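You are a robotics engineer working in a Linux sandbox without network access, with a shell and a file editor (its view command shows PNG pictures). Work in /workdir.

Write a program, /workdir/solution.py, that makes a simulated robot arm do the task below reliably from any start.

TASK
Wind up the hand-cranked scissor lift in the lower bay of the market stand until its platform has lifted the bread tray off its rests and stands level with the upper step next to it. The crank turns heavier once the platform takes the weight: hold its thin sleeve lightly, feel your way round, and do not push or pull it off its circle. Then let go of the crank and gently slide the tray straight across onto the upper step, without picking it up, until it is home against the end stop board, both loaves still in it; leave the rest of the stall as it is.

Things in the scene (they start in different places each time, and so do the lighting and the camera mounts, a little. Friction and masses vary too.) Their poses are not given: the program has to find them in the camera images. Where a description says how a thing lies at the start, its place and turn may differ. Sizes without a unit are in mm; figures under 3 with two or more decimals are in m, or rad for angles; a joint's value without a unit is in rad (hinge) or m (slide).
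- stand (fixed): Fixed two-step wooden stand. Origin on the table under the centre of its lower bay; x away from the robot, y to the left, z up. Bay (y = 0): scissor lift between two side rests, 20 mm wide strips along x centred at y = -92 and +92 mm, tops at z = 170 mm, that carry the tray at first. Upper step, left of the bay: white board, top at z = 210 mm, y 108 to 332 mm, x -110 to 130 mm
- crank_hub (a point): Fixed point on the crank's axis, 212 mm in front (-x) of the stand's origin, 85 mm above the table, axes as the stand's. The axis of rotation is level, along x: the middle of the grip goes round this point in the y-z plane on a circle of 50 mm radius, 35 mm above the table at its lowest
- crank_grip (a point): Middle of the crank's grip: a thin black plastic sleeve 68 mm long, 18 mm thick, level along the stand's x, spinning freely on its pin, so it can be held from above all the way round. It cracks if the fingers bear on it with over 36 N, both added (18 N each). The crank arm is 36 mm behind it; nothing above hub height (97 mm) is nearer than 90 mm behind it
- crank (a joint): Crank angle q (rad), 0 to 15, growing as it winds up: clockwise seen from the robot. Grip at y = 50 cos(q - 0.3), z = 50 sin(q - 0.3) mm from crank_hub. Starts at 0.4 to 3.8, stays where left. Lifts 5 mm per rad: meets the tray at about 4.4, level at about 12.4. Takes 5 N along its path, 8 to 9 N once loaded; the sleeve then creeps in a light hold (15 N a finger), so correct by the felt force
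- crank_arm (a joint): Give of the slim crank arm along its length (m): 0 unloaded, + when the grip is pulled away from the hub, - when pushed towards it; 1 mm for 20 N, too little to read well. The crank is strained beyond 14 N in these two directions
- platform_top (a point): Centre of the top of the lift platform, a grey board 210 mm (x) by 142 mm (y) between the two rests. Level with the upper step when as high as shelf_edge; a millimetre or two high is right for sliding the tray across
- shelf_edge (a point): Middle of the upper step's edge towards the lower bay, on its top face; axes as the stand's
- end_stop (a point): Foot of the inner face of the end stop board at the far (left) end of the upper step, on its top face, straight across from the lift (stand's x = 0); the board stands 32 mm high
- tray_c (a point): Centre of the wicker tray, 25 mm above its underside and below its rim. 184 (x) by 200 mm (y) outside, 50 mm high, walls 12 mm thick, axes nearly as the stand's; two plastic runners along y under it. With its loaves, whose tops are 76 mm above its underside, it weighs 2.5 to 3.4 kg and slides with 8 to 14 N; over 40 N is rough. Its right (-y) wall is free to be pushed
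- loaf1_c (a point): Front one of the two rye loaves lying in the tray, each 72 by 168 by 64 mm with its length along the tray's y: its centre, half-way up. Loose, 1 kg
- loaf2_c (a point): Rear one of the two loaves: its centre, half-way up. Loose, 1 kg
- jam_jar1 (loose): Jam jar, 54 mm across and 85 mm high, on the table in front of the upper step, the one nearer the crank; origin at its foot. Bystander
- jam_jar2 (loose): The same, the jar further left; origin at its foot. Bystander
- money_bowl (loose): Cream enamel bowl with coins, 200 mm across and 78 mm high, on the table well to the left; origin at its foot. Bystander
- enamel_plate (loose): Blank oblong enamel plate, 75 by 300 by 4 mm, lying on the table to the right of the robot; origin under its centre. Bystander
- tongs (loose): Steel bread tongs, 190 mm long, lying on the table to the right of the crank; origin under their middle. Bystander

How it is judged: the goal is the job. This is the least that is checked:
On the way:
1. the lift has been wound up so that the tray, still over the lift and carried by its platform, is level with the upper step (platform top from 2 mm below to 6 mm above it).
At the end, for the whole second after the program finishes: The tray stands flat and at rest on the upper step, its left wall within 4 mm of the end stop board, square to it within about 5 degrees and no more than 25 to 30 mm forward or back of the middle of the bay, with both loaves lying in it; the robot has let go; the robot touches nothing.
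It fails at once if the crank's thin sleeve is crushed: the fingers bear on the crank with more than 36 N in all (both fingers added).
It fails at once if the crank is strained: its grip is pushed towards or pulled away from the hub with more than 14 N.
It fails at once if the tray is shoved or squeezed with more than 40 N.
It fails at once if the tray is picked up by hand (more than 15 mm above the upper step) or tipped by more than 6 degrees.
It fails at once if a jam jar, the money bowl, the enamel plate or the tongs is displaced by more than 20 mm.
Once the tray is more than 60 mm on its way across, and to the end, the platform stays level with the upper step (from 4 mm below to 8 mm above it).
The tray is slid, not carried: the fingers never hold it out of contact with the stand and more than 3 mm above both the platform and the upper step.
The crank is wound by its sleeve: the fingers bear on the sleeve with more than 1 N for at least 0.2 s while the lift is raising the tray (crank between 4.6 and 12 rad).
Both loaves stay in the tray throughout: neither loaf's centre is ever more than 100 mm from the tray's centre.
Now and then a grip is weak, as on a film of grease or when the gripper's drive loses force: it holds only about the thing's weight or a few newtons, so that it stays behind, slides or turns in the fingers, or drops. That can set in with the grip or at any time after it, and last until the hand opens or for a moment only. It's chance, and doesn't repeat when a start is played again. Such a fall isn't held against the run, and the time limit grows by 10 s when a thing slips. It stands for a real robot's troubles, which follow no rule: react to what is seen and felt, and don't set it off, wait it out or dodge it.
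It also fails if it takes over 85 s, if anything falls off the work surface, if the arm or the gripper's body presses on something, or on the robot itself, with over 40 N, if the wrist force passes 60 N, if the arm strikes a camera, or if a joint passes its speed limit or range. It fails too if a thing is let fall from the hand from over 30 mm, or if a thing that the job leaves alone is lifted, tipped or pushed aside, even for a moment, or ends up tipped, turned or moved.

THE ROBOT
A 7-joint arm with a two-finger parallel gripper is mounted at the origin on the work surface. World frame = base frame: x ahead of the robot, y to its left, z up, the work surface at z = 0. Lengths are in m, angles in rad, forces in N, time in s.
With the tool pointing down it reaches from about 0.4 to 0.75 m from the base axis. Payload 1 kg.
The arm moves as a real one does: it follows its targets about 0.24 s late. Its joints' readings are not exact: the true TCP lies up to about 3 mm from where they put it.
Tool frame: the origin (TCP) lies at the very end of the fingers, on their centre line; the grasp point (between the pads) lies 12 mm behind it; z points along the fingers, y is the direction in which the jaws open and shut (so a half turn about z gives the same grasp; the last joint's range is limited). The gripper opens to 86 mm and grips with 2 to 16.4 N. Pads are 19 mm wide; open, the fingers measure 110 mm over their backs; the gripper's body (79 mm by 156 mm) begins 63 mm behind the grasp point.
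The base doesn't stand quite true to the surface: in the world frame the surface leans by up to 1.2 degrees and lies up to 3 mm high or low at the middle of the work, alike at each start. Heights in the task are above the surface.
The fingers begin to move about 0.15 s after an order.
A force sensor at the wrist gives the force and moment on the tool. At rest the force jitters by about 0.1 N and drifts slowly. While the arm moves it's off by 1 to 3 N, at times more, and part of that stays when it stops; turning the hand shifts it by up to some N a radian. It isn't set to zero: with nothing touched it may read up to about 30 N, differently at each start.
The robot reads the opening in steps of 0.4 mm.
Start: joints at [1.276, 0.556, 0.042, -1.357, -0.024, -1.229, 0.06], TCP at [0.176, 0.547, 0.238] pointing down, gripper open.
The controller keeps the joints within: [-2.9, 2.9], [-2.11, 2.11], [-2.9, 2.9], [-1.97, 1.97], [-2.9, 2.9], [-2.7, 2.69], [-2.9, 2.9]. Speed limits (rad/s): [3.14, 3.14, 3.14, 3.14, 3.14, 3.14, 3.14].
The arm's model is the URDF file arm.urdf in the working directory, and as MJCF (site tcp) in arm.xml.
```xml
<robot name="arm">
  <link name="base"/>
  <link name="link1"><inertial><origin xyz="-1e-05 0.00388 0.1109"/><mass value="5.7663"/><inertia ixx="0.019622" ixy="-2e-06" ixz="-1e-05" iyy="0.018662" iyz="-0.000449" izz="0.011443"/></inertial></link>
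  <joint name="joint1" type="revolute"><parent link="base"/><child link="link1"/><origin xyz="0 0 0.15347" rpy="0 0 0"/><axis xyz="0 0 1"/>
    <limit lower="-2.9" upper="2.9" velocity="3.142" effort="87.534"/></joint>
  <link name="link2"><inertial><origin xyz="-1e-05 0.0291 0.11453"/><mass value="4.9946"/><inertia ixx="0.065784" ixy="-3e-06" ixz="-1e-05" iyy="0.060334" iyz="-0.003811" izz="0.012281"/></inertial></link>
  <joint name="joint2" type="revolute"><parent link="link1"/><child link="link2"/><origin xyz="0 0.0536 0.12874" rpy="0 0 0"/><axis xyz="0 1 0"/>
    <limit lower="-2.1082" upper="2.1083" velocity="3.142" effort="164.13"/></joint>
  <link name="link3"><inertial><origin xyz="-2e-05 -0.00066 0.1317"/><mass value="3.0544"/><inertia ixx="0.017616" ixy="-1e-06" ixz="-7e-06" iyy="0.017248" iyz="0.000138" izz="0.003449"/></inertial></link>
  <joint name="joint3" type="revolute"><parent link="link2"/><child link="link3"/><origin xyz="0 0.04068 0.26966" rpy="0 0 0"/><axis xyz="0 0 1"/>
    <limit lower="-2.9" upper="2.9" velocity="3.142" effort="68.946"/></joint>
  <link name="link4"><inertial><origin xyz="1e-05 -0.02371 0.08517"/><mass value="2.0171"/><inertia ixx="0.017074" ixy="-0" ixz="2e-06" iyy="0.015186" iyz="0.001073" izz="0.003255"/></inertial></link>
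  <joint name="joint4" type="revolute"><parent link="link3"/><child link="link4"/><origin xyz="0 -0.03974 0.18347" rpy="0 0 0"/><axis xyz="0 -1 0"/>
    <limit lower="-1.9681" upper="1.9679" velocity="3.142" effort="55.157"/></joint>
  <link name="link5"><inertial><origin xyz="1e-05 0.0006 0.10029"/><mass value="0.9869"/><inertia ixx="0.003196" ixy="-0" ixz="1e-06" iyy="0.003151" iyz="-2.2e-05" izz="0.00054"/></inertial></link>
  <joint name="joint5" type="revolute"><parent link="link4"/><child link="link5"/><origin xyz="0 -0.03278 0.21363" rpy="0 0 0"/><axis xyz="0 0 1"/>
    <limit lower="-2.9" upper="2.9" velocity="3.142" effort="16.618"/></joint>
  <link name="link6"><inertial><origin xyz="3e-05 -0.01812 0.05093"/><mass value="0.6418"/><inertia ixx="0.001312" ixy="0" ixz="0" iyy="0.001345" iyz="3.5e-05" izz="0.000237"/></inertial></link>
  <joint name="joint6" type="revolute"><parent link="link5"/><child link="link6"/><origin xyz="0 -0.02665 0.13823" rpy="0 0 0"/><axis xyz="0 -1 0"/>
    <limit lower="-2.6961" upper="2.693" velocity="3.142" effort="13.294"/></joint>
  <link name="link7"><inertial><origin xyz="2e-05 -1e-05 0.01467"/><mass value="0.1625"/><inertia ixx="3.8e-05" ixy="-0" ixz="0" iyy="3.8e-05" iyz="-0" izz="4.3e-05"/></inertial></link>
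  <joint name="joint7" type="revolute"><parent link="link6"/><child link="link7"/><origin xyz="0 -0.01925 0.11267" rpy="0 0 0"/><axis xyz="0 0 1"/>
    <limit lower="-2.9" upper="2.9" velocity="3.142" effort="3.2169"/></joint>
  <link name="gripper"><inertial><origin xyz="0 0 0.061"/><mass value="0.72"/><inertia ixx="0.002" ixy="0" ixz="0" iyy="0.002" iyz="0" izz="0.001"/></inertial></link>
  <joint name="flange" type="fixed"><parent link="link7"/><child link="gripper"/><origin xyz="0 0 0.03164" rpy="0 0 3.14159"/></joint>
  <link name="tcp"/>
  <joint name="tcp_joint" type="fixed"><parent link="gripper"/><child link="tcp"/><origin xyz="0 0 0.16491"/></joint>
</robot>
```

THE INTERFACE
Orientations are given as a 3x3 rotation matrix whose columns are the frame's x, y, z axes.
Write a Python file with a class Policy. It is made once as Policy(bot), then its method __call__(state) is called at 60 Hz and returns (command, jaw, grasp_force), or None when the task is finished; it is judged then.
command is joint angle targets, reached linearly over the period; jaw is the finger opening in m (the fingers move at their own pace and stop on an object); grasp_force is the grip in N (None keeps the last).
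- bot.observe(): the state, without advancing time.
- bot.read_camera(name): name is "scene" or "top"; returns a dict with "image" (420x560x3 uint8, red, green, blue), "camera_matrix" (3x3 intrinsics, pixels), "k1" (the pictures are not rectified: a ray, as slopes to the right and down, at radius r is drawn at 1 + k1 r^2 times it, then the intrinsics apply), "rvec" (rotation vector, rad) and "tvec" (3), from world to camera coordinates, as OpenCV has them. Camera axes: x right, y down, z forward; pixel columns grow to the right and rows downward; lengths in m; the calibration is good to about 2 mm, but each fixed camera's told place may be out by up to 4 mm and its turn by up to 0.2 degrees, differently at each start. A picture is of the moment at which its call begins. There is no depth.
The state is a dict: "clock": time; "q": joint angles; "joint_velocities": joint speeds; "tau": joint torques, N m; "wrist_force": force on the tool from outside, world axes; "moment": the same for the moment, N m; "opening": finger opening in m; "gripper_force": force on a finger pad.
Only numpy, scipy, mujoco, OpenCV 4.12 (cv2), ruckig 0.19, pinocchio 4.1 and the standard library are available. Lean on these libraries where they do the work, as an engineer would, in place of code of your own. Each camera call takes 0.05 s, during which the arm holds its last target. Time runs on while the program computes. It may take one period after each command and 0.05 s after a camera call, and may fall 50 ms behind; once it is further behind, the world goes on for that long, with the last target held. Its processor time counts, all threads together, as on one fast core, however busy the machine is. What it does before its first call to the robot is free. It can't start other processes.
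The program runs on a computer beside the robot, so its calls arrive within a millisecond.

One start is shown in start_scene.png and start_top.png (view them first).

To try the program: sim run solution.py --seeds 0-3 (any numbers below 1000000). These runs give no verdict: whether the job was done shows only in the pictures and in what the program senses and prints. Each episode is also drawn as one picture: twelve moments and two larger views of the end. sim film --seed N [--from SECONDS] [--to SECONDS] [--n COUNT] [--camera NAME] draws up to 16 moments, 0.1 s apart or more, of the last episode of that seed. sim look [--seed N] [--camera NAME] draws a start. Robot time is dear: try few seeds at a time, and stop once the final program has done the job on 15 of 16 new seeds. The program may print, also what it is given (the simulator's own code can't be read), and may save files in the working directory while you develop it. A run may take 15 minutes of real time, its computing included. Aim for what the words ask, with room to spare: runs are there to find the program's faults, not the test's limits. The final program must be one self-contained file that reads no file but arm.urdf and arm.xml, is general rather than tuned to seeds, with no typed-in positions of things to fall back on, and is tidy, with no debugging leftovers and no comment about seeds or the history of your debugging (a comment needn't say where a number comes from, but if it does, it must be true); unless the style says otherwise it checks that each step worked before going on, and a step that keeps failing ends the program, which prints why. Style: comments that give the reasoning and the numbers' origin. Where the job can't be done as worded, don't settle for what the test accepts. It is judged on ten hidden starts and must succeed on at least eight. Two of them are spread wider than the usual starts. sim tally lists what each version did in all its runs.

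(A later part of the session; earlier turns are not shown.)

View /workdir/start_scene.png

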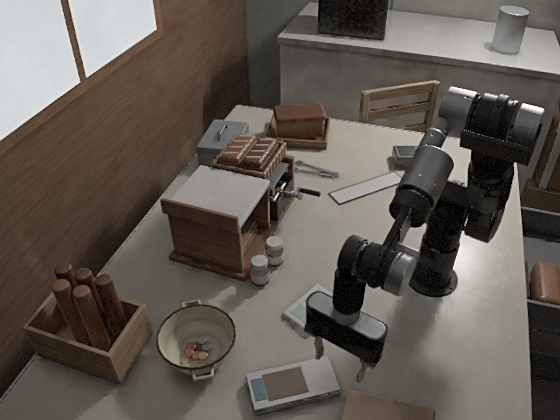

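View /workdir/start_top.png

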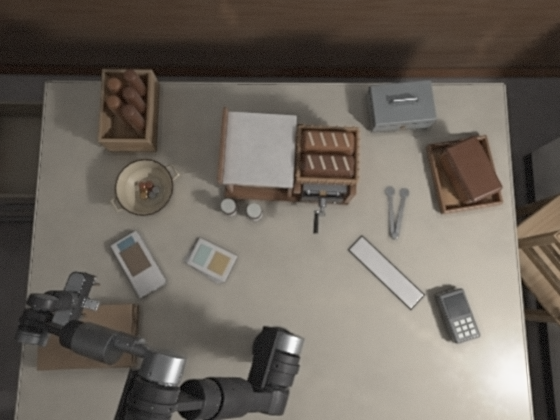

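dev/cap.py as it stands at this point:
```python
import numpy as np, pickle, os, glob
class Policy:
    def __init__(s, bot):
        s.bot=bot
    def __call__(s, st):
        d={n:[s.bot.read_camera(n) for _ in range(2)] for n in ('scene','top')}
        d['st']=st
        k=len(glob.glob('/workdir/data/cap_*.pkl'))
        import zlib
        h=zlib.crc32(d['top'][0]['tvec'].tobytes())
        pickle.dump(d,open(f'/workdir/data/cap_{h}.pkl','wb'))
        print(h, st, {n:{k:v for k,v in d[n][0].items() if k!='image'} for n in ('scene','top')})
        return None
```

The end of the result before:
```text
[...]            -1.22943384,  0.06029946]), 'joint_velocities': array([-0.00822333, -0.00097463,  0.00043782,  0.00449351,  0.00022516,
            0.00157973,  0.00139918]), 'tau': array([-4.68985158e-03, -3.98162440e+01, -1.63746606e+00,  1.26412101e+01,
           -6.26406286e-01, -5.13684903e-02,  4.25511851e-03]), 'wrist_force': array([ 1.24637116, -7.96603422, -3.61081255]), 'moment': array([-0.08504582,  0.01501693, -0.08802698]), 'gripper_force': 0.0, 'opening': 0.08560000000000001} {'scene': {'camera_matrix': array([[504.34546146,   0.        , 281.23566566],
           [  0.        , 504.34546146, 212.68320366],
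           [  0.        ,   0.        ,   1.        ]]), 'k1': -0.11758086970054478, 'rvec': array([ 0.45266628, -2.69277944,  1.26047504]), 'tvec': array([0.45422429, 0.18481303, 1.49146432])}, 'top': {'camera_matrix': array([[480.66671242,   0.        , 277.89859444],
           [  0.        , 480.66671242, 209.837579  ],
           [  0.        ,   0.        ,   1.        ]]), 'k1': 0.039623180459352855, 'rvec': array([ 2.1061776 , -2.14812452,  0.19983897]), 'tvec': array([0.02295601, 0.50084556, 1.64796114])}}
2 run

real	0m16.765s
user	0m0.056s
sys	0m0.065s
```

```bash
cd /workdir; sed -i 's/print(h, st.*/print(h)/' dev/cap.py; sim run dev/cap.py --seeds 2-11 | grep -v peaks; ls pics data
cat > dev/show.py <<'E'
import pickle,glob,cv2,numpy as np
fs=sorted(glob.glob('data/cap_*.pkl'))
for n in ('top','scene'):
    T=[]
    for f in fs:
        d=pickle.load(open(f,'rb'))[n][0]
        R=cv2.Rodrigues(d['rvec'])[0]; 
        print(f,n,(-R.T@d['tvec']).round(3))
        im=d['image'][:,:,::-1]
        c=im[70:270,180:400] if n=='top' else im[110:310,130:350]
        T.append(cv2.resize(c,None,fx=2.2,fy=2.2,interpolation=cv2.INTER_CUBIC))
    cv2.imwrite(f'pics/all_{n}.png',np.vstack([np.hstack(T[i:i+4]) for i in range(0,12,4)]))
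E
python dev/show.py
```

View /workdir/pics/all_top.png

View /workdir/pics/all_scene.png

```text
seed 2: ran (1.5 s)
  printed:
    3689304533
seed 3: ran (1.5 s)
  printed:
    886645138
seed 4: ran (1.5 s)
  printed:
    3047102987
seed 5: ran (1.5 s)
  printed:
    2154333836
seed 6: ran (1.5 s)
  printed:
    1147533531
seed 7: ran (1.5 s)
  printed:
    2532395747
seed 8: ran (1.5 s)
  printed:
    259936379
seed 9: ran (1.5 s)
  printed:
    3603798062
seed 10: ran (1.5 s)
  printed:
    2855100390
seed 11: ran (1.5 s)
  printed:
    425474120
10 run
data:
cap_1147533531.pkl
cap_2154333836.pkl
cap_2529972710.pkl
cap_2532395747.pkl
cap_259936379.pkl
cap_2855100390.pkl
cap_2957598659.pkl
cap_3047102987.pkl
cap_3603798062.pkl
cap_3689304533.pkl
cap_425474120.pkl
cap_886645138.pkl

pics:
data/cap_1147533531.pkl top [0.23  0.009 1.704]
data/cap_2154333836.pkl top [0.202 0.035 1.703]
data/cap_2529972710.pkl top [0.208 0.013 1.689]
data/cap_2532395747.pkl top [0.19  0.015 1.695]
data/cap_259936379.pkl top [0.224 0.033 1.706]
data/cap_2855100390.pkl top [0.228 0.015 1.722]
data/cap_2957598659.pkl top [0.193 0.023 1.712]
data/cap_3047102987.pkl top [0.193 0.01  1.716]
data/cap_3603798062.pkl top [0.201 0.022 1.715]
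data/cap_3689304533.pkl top [0.202 0.041 1.715]
data/cap_425474120.pkl top [0.2   0.016 1.721]
data/cap_886645138.pkl top [0.216 0.024 1.716]
data/cap_1147533531.pkl scene [0.102 1.135 1.125]
data/cap_2154333836.pkl scene [0.106 1.129 1.119]
data/cap_2529972710.pkl scene [0.101 1.142 1.132]
data/cap_2532395747.pkl scene [0.096 1.123 1.094]
data/cap_259936379.pkl scene [0.133 1.14  1.094]
data/cap_2855100390.pkl scene [0.104 1.145 1.117]
data/cap_2957598659.pkl scene [0.103 1.12  1.096]
data/cap_3047102987.pkl scene [0.117 1.156 1.119]
data/cap_3603798062.pkl scene [0.11  1.148 1.106]
data/cap_3689304533.pkl scene [0.121 1.147 1.12 ]
data/cap_425474120.pkl scene [0.096 1.158 1.118]
data/cap_886645138.pkl scene [0.12  1.131 1.121]
```

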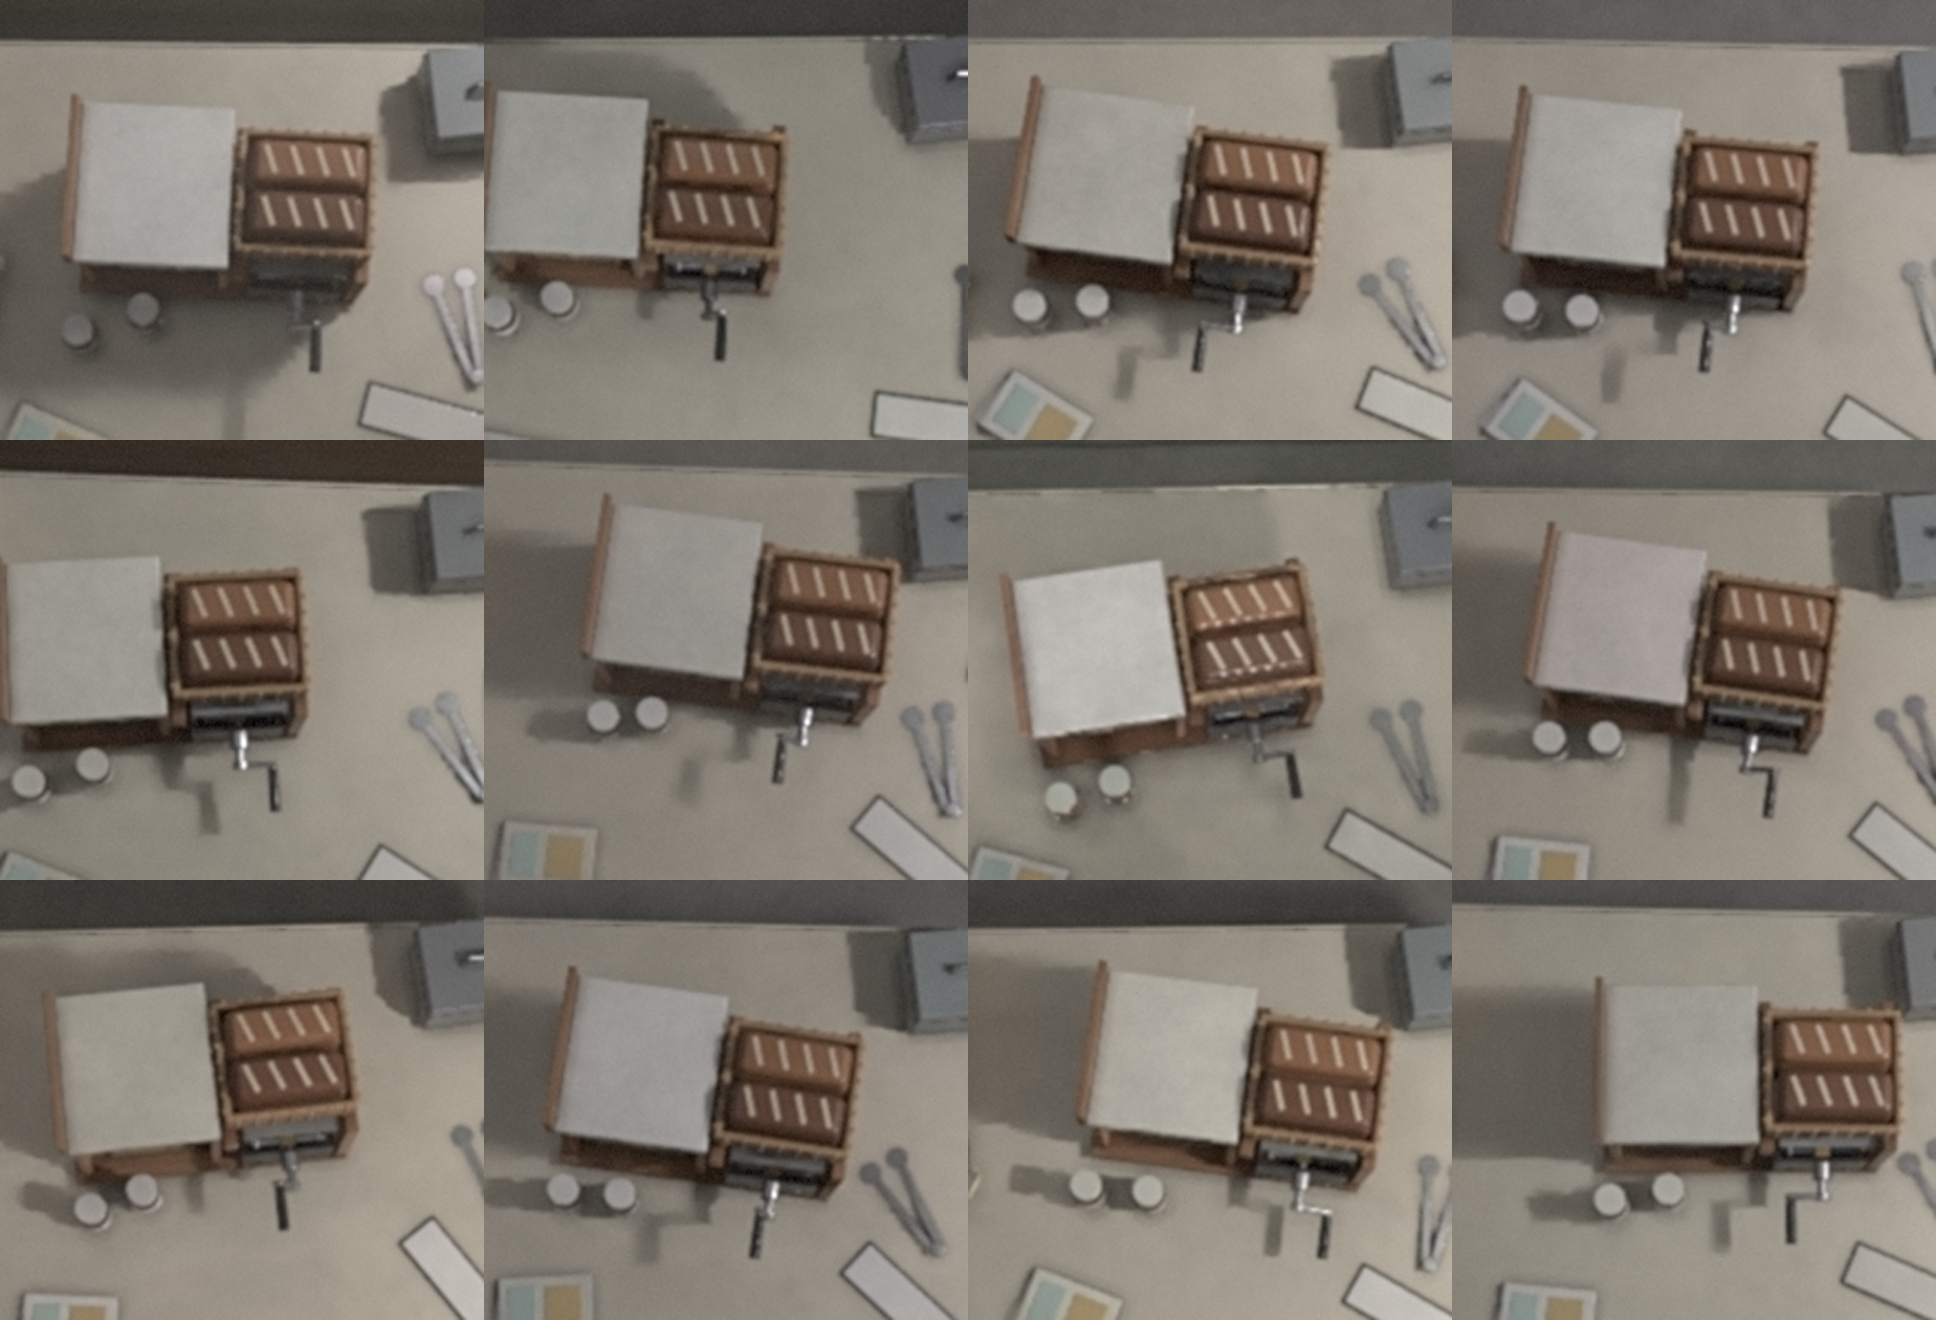

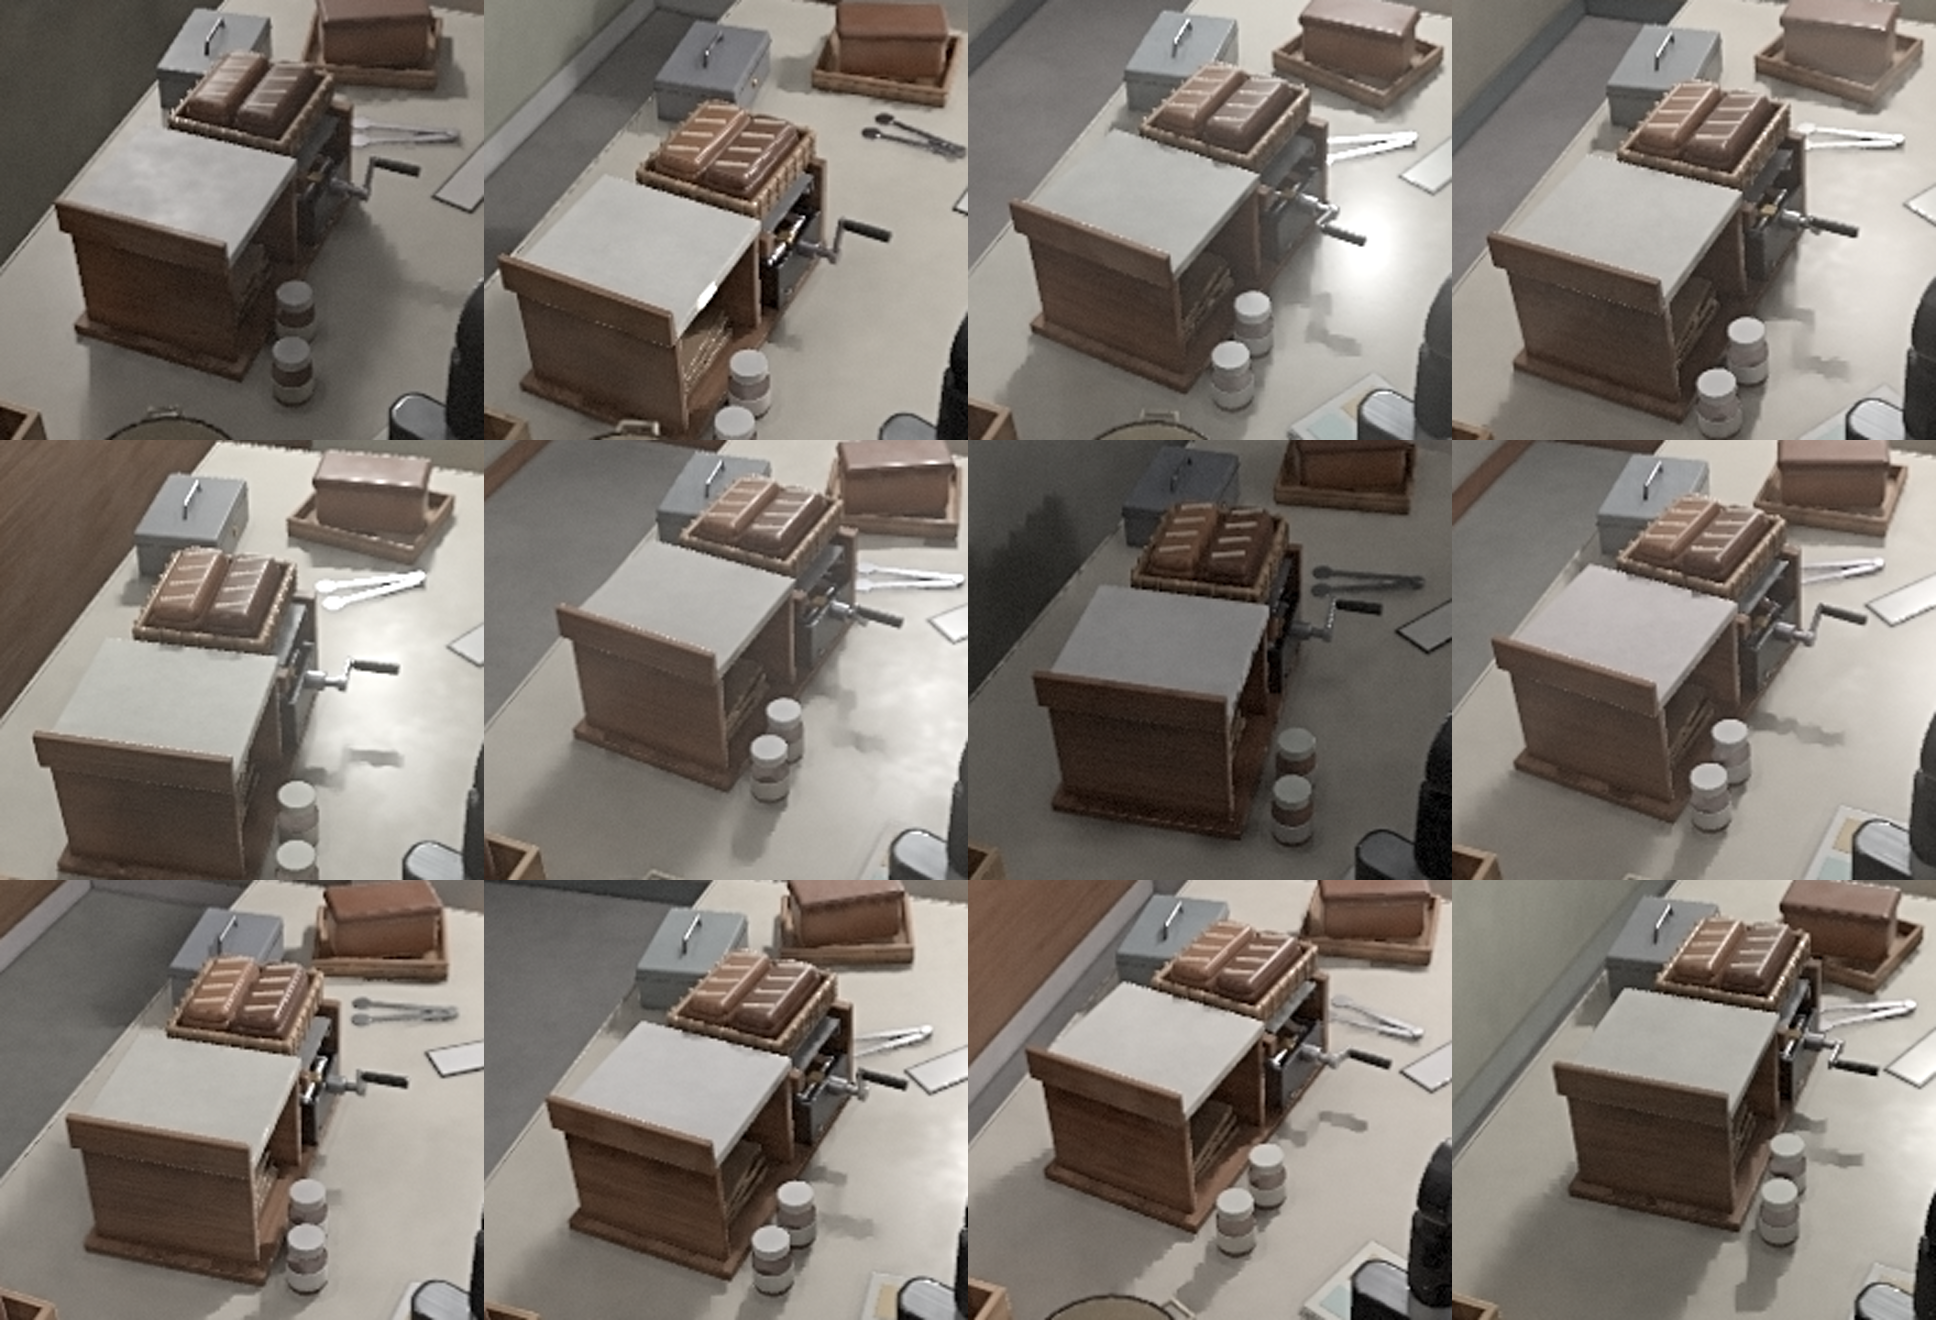

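```bash
cd /workdir; cat > dev/zoom.py <<'E'
import pickle,glob,cv2,numpy as np
T=[]
for f in ['data/cap_425474120.pkl','data/cap_3603798062.pkl']:
    D=pickle.load(open(f,'rb'))
    r=[]
    for n in ('top','scene'):
        im=((D[n][0]['image'].astype(float)+D[n][1]['image'])/2)[:,:,::-1].astype(np.uint8)
        c=im[95:255,210:390] if n=='top' else im[120:280,150:330]
        r.append(cv2.resize(c,None,fx=5.5,fy=5.5,interpolation=cv2.INTER_CUBIC))
        print((D[n][0]['image'].astype(float)-D[n][1]['image']).std())
    T.append(np.hstack(r))
cv2.imwrite('pics/z.png',np.vstack(T))
E
python dev/zoom.py; sim look --seed 0 --camera foo
```

View /workdir/pics/z.png

```text
2.3747963145552644
2.8031700540598368
2.4107593867316606
2.6838765553946837
refused: cameras: scene, top
```

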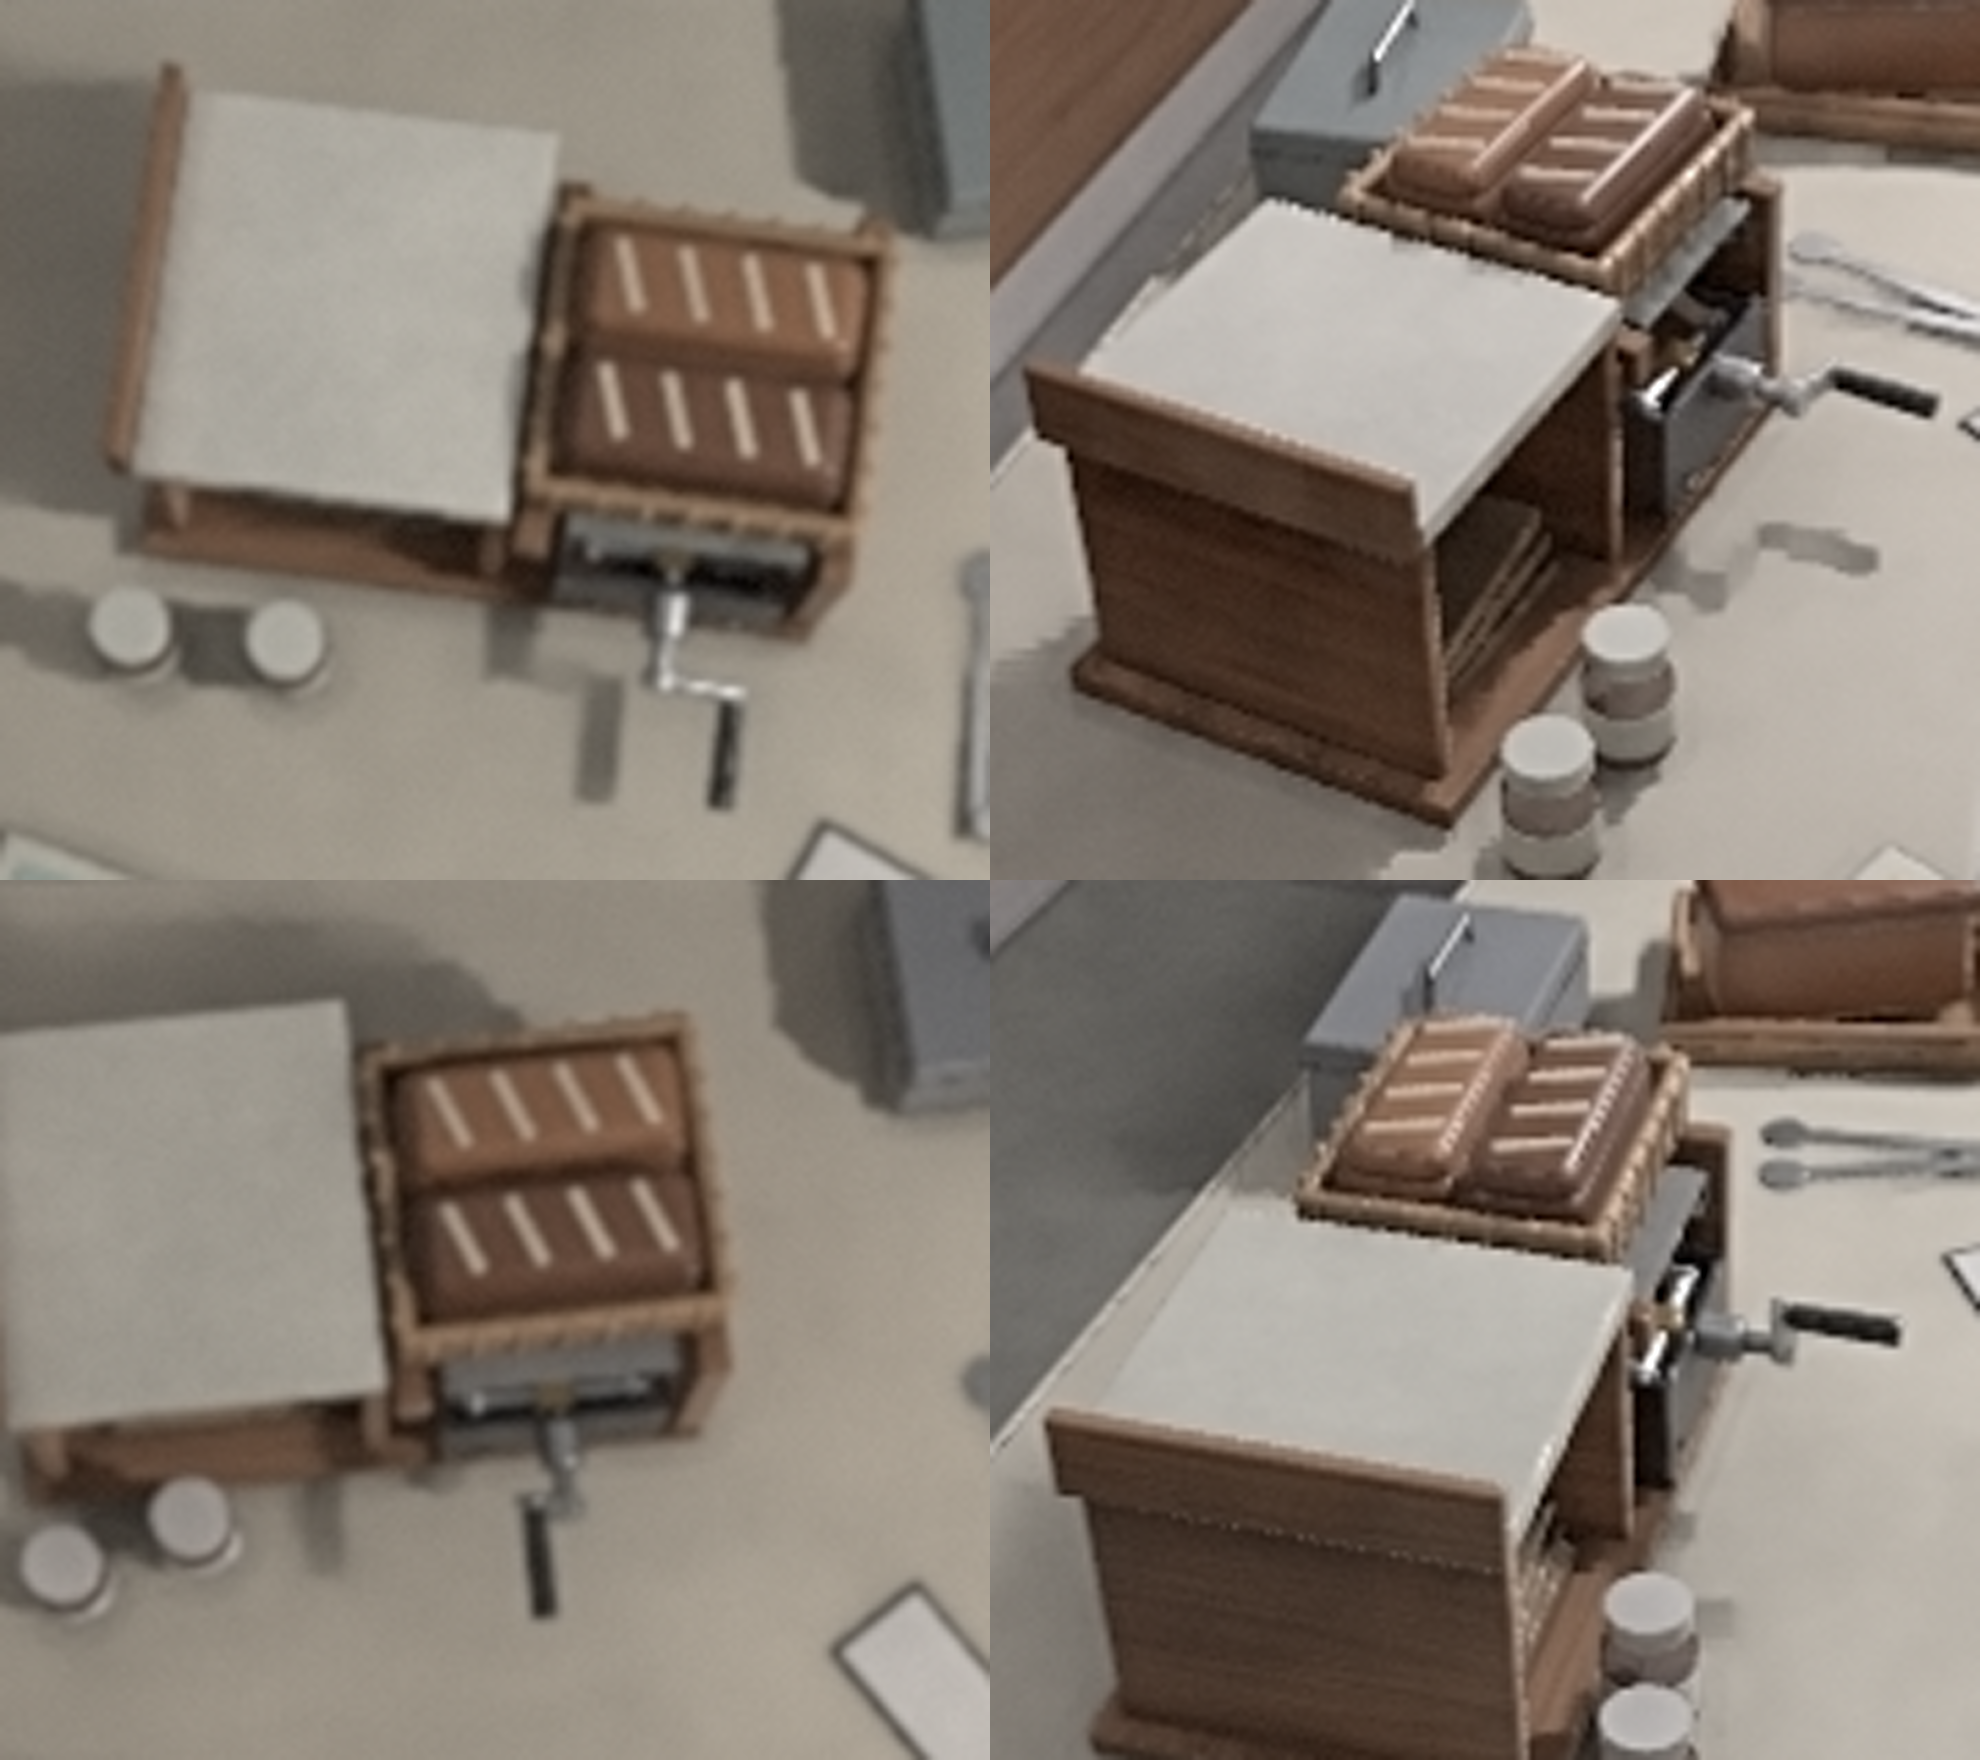

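```bash
cd /workdir; cat > dev/vis.py <<'E'
import cv2
import numpy as np
from scipy.ndimage import map_coordinates
from scipy.optimize import least_squares
from scipy.spatial.transform import Rotation

cv2.setNumThreads(1)

STEP_Z, STEP_X, STEP_Y = 0.210, (-0.110, 0.130), (0.108, 0.332)
STOP_TOP = 0.242
REST_Z = 0.170
HUB = np.array([-0.212, 0.0, 0.085])
RADIUS = 0.050
PHASE = 0.3
TRAY_HALF = np.array([0.092, 0.100]); TRAY_H=0.05
EX, EY, EZ = np.eye(3)


class Failure(Exception):
    pass


def grip_point(q):
    a = np.asarray(q) - PHASE
    return HUB + RADIUS * np.stack([0 * a, np.cos(a), np.sin(a)], -1)


class View:
    def __init__(self, shots):
        shot = shots[0]
        rgb = np.mean([s["image"] for s in shots], 0).astype(np.float32)
        self.K, self.k1, self.t = shot["camera_matrix"], shot["k1"], np.ravel(shot["tvec"])
        self.R = Rotation.from_rotvec(np.ravel(shot["rvec"])).as_matrix()
        self.rgb = rgb
        self.grey = rgb.mean(2)
        self.brown = (rgb[..., 0] - rgb[..., 2]) / (rgb.sum(2) + 15)

    def project(self, points):
        c = points @ self.R.T + self.t
        ray = c[..., :2] / c[..., 2:]
        ray = ray * (1 + self.k1 * (ray ** 2).sum(-1, keepdims=True))
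        return ray * np.diag(self.K)[:2] + self.K[:2, 2]


def sample(channel, uv):
    return map_coordinates(channel, [uv[..., 1], uv[..., 0]], order=1, mode="nearest")


class Stand:
    def __init__(self, v):
        self.v=np.array(v,float)
        self.origin = self.v[:3]
        self.R = Rotation.from_euler("xyz", v[3:6]).as_matrix()
        self.shift = {"top": self.v[6:8], "scene": self.v[8:10]}

    def to_world(self, p):
        return p @ self.R.T + self.origin

    def to_local(self, p):
        return (p - self.origin) @ self.R

    def pixels(self, views, name, p):
        return views[name].project(self.to_world(p)) + self.shift[name]


def search_stand(top):
    cell = 0.004
    xs, ys = np.arange(0.2, 1.1, cell), np.arange(-0.6, 0.7, cell)
    X, Y = np.meshgrid(xs, ys, indexing="ij")
    uv = top.project(np.stack([X, Y, np.full_like(X, 0.22)], -1))
    brown = np.clip(sample(top.brown, uv), 0, 0.2)
    grey = sample(top.grey, uv)
    tx, ty = np.arange(-0.20, 0.20, cell), np.arange(-0.18, 0.42, cell)
    TX, TY = np.meshgrid(tx, ty, indexing="ij")
    best = (-1,)
    for yaw in np.radians(np.arange(-30, 31, 2)):
        x, y = np.cos(yaw) * TX + np.sin(yaw) * TY, np.cos(yaw) * TY - np.sin(yaw) * TX
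        box = lambda x0, x1, y0, y1: (x > x0) & (x < x1) & (y > y0) & (y < y1)
        step = box(*STEP_X, *STEP_Y)
        wood = box(-0.092, 0.092, -0.1, 0.1) | box(*STEP_X, 0.334, 0.350) | box(-0.16, -0.115, 0.1, 0.31)
        score = (cv2.matchTemplate(brown, wood.astype(np.float32), cv2.TM_CCOEFF_NORMED)
                 + cv2.matchTemplate(grey, step.astype(np.float32) - wood, cv2.TM_CCOEFF_NORMED)) / 2
        i, j = np.unravel_index(score.argmax(), score.shape)
        best = max(best, (score[i, j], xs[i] - tx[0], ys[j] - ty[0], yaw))
    return best


def find_edges(channel, a, b, reach):
    """a: pixels on the edge, b: pixels a little along it -> rising to the normal"""
    steps = np.arange(-reach, reach + 0.01, 0.25)
    line = a[:, None] + steps[:, None] * b[:, None]
    rise = sample(channel, line + 0.75 * b[:, None]) - sample(channel, line - 0.75 * b[:, None])
    k = rise.argmax(1)
    peak = rise.max(1)
    w = np.clip(rise - 0.7 * peak[:, None], 0, None) * (abs(steps - steps[k, None]) < 1.3)
    off = (w * steps).sum(1) / (w.sum(1) + 1e-9)
    return a + off[:, None] * b, peak, (k > 0) & (k < len(steps) - 1)

x0, x1 = STEP_X
y0, y1 = STEP_Y
# camera, channel, from, to, towards higher values
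EDGES = [
    ("top", "grey", (x0, y0, STEP_Z), (x0, y1, STEP_Z), EX),
    ("top", "grey", (x1, y0, STEP_Z), (x1, y1, STEP_Z), -EX),
    ("top", "grey", (x0, y0, STEP_Z), (x1, y0, STEP_Z), EY),
    ("top", "grey", (x0, y1, STEP_Z), (x1, y1, STEP_Z), -EY),
    ("scene", "grey", (x0, y0, STEP_Z), (x1, y0, STEP_Z), EY),
    ("scene", "grey", (x0, y1, STOP_TOP), (x1, y1, STOP_TOP), -EY),
    ("scene", "grey", (x0, y0+.02, STEP_Z-0.012), (x0, y1-.02, STEP_Z-0.012), EZ),
    ("scene", "grey", (x1, y0, STEP_Z), (x1, y1-.04, STEP_Z), -EX),
]

def fit_stand(views, dbg=None):
    score, x, y, yaw = search_stand(views["top"])
    v = np.array([x, y, 0, 0, 0, yaw, 0, 0, 0, 0.0])
    spread = np.array([1, 1, 0.003, 0.012, 0.012, 1, 1.1, 1.1, 1.2, 1.2])
    centre = v.copy()
    for reach in (6, 3, 2):
        stand = Stand(v)
        found = []
        for name, channel, a, b, inward in EDGES:
            pts = np.linspace(a, b, 26)[2:-2]
            uv = stand.pixels(views, name, pts)
            along = np.gradient(uv, axis=0)
            n = along[:, ::-1] * [1, -1] / np.linalg.norm(along, axis=1, keepdims=True)
            n *= np.sign(((stand.pixels(views, name, pts + 0.001 * inward) - uv) * n).sum(1, keepdims=True))
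            at, peak, ok = find_edges(getattr(views[name], channel), uv, n, reach)
            ok &= peak > 8
            found.append((name, pts[ok], at[ok], n[ok]))
        def res(v,split=False):
            s = Stand(v)
            r = [((s.pixels(views, name, p) - at) * n).sum(1) for name, p, at, n in found]
            if split: return r
            r=np.concatenate(r)
            r=np.sign(r)*np.sqrt(np.log1p((r/0.5)**2))*0.5
            return np.r_[r, (v - centre) / spread]
        v = least_squares(res, v, x_scale=np.minimum(spread, 0.01) * np.r_[[1] * 6, [100] * 4]).x
    if dbg is not None: dbg.update(score=score, r=res(v,True), found=found, c=centre)
    return Stand(v)


def sleeve_contrast(views, name, stand, centres):
    view=views[name]
    along = np.linspace(-0.028, 0.028, 12)[:, None] * EX
    uv = stand.pixels(views, name, centres[..., None, :] + along)
    d = uv[..., -1:, :] - uv[..., :1, :]
    length=np.linalg.norm(d, axis=-1, keepdims=True)
    n = d[..., ::-1] * [1, -1] / length
    w=0.009*view.K[0,0]/np.linalg.norm(view.R@stand.to_world(HUB)+view.t)
    g=np.log(view.grey+10)
    core = (sample(g, uv+0.55*w*n)+sample(g, uv)+sample(g, uv-0.55*w*n))/3
    return np.minimum(sample(g, uv + (w+1.2) * n).mean(-1), sample(g, uv - (w+1.2) * n).mean(-1)) - core.mean(-1)
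E
cat > dev/tv.py <<'E'
import sys; sys.path.insert(0,'dev')
from vis import *
import pickle,glob,time
np.set_printoptions(precision=2,suppress=True,linewidth=200)
T=[];V=[]
for f in sorted(glob.glob('data/cap_*.pkl')):
    D=pickle.load(open(f,'rb')); views={n:View(D[n]) for n in ('top','scene')}
    d={};t=time.time(); s=fit_stand(views,d); t=time.time()-t
    V.append(s.v)
    print(f[9:14],'%.2f %.2f'%(t,d['score']),s.v[:3]*1e3,np.degrees(s.v[3:6]),s.v[6:],(s.v-d['c'])[:2]*1e3)
    print('    ',np.array([np.median(r) if len(r) else 9 for r in d['r']]),[len(r) for r in d['r']])
    qs=np.arange(0,6.28,.02)
    c={n:sleeve_contrast(views,n,s,grip_point(qs)) for n in views}
    k=(c['top']+c['scene']).argmax(); q=qs[k]
    dy,dz=np.meshgrid(np.arange(-8,8.1,.5),np.arange(-8,8.1,.5))
    P=grip_point(q)+np.stack([0*dy,dy,dz],-1).reshape(-1,3)*1e-3
    cc=sum(sleeve_contrast(views,n,s,P) for n in views); p=P[cc.argmax()]
    print('     q',q.round(2),c['top'][k].round(2),c['scene'][k].round(2),cc.max().round(2),(p-grip_point(q))*1e3,'r %.1f q %.2f'%(np.linalg.norm(p-HUB)*1e3,np.arctan2(p[2]-HUB[2],p[1])%6.283+.3))
    for n in views:
        Z=4;o=s.pixels(views,n,np.array([-.06,.12,.15]))-[80,65]; o=o.astype(int)
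        im=cv2.resize(views[n].rgb[o[1]:o[1]+130,o[0]:o[0]+160,::-1].astype(np.uint8),None,fx=Z,fy=Z,interpolation=cv2.INTER_CUBIC)
        px=lambda p:tuple(np.round((s.pixels(views,n,np.array(p))-o+.5)*Z-.5).astype(int))
        for e in EDGES:
            if e[0]==n: cv2.line(im,px(e[2]),px(e[3]),(0,255,0),1)
        cv2.line(im,px(grip_point(q)-.034*EX),px(grip_point(q)+.034*EX),(0,0,255),1)
        cv2.line(im,px(HUB+.036*EX),px(HUB+.1*EX),(0,0,255),1)
        T.append(im)
V=np.array(V);print(V.mean(0)*1e3,V.std(0)*1e3)
cv2.imwrite('pics/z.png',np.vstack([np.hstack(T[i:i+3]) for i in (0,3,6)]))
E
python dev/tv.py
```

View /workdir/pics/z.png

```text
11475 0.44 0.74 [ 651.7  -131.22   -0.02] [-0.57 -0.12 -2.22] [ 0.38  2.3  -2.39 -0.98] [ 7.7  -3.22]
     [ 0.19  0.04 -0.29 -0.22  0.03  0.22 -0.09  9.  ] [22, 22, 22, 22, 20, 5, 22, 0]
     q 2.48 0.51 1.06 1.58 [ 0.  -0.5  0. ] r 50.3 q 2.49
21543 0.27 0.77 [645.3  -23.48   0.19] [-0.72 -0.29 -3.66] [ 0.26  0.3  -0.47 -0.25] [ 5.3  -3.48]
     [ 0.29  0.28 -0.29 -0.25  0.05  0.09 -0.01  0.01] [22, 22, 22, 22, 22, 22, 22, 22]
     q 2.24 0.78 1.26 2.16 [0. 1. 3.] r 52.5 q 2.20
25299 0.40 0.72 [ 631.15 -106.64   -0.46] [-0.41 -0.12 -8.32] [-0.24 -0.08  0.28 -0.57] [ 3.15 -6.64]
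     [-0.05 -0.03 -0.73 -0.22  0.03 -0.01  0.03  1.17] [22, 13, 21, 22, 22, 11, 22, 6]
     q 0.48 0.33 0.74 1.26 [0.  3.5 3.5] r 54.1 q 0.53
25323 0.26 0.76 [629.4  -88.47  -0.71] [-0.73 -0.27 -4.82] [ 0.16 -0.48  0.51 -0.04] [ 5.4  -8.47]
     [ 0.02  0.02 -0.58 -0.24  0.07  0.06  0.09  0.06] [22, 22, 22, 22, 20, 22, 22, 17]
     q 1.1 0.59 0.92 1.53 [0.  0.5 1.5] r 51.4 q 1.11
25993 0.26 0.76 [639.68 -34.97   0.37] [-0.8  -0.15  4.83] [-0.2   0.34 -0.22 -0.84] [ 3.68 -6.97]
     [ 0.1   0.03 -0.22 -0.26  0.07  0.07 -0.07  0.02] [22, 22, 22, 22, 22, 18, 15, 19]
     q 3.52 0.39 0.91 1.49 [0.  3.5 3. ] r 46.4 q 3.46
28551 1.28 0.75 [ 660.1  -188.05    0.83] [-2.14  0.11 -6.31] [ 0.28  1.31 -1.35 -1.41] [ 12.1  -12.05]
     [ 0.13  0.11 -0.17 -0.15  0.25  0.37 -0.66 -0.24] [22, 22, 22, 22, 22, 21, 21, 22]
     q 1.08 0.52 0.65 1.18 [0.  0.5 1. ] r 51.1 q 1.09
29575 0.27 0.81 [644.74 -84.74  -0.57] [-0.2   0.11  7.56] [-0.56  0.48 -0.17 -0.27] [ 8.74 -4.74]
     [ 0.28  0.19 -0.27 -0.23 -0.01 -0.01 -0.31 -0.17] [21, 22, 22, 22, 22, 22, 22, 22]
     q 2.9 0.72 1.09 1.82 [0.  0.5 0. ] r 49.6 q 2.89
30471 0.40 0.76 [ 636.76 -128.86   -1.43] [-0.76 -0.3  -7.31] [ 0.57  0.53 -0.68 -0.14] [ 4.76 -4.86]
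     [-0.06 -0.07 -0.58 -0.29 -0.    0.11  0.08  0.23] [22, 22, 22, 22, 22, 21, 22, 18]
     q 2.68 0.63 0.92 1.58 [ 0.  0. -1.] r 49.3 q 2.69
36037 0.37 0.78 [ 670.38 -103.91   -0.97] [-0.55 -0.23  4.64] [-0.15 -0.97  0.95  0.69] [ 2.38 -7.91]
     [ 0.27  0.37 -0.44 -0.36  0.03  0.04 -0.07 -0.13] [22, 22, 22, 22, 19, 15, 22, 20]
     q 1.34 0.79 1.32 2.18 [0. 1. 2.] r 52.2 q 1.34
36893 0.28 0.77 [ 623.6  -127.59   -1.58] [-0.6  -0.51 -6.96] [ 0.44 -1.42  1.2   1.15] [-0.4  -7.59]
     [ 0.12  0.15 -0.57 -0.24 -0.05  0.    0.08  0.07] [22, 22, 22, 22, 22, 16, 22, 22]
     q 1.56 0.64 1.36 2.1 [0.  1.  2.5] r 52.7 q 1.56
42547 0.34 0.77 [ 632.42 -181.27   -0.7 ] [-0.66 -0.35 -8.08] [ 0.37  0.56 -0.7  -0.44] [ 8.42 -5.27]
     [ 0.03  0.04 -0.56 -0.27  0.01 -0.06  0.06  0.14] [22, 22, 22, 22, 22, 19, 22, 18]
     q 3.72 0.61 1.32 2.04 [0. 2. 2.] r 47.5 q 3.69
88664 0.37 0.75 [ 638.07 -212.72   -0.34] [-0.89  0.27  1.01] [ 0.09  0.86 -0.87 -0.58] [ 6.07 -8.72]
     [ 0.03 -0.04 -0.1  -0.52  0.11  0.04 -0.42 -0.02] [22, 19, 22, 14, 22, 22, 22, 15]
     q 0.38 0.73 1.48 2.23 [0. 1. 1.] r 51.1 q 0.40
[ 641.94 -117.66   -0.45  -13.12   -2.7   -43.11  117.29  311.24 -325.37 -304.57] [ 12.91  55.08   0.68   7.93   3.72  93.91 323.95 949.16 956.37 665.42]
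```

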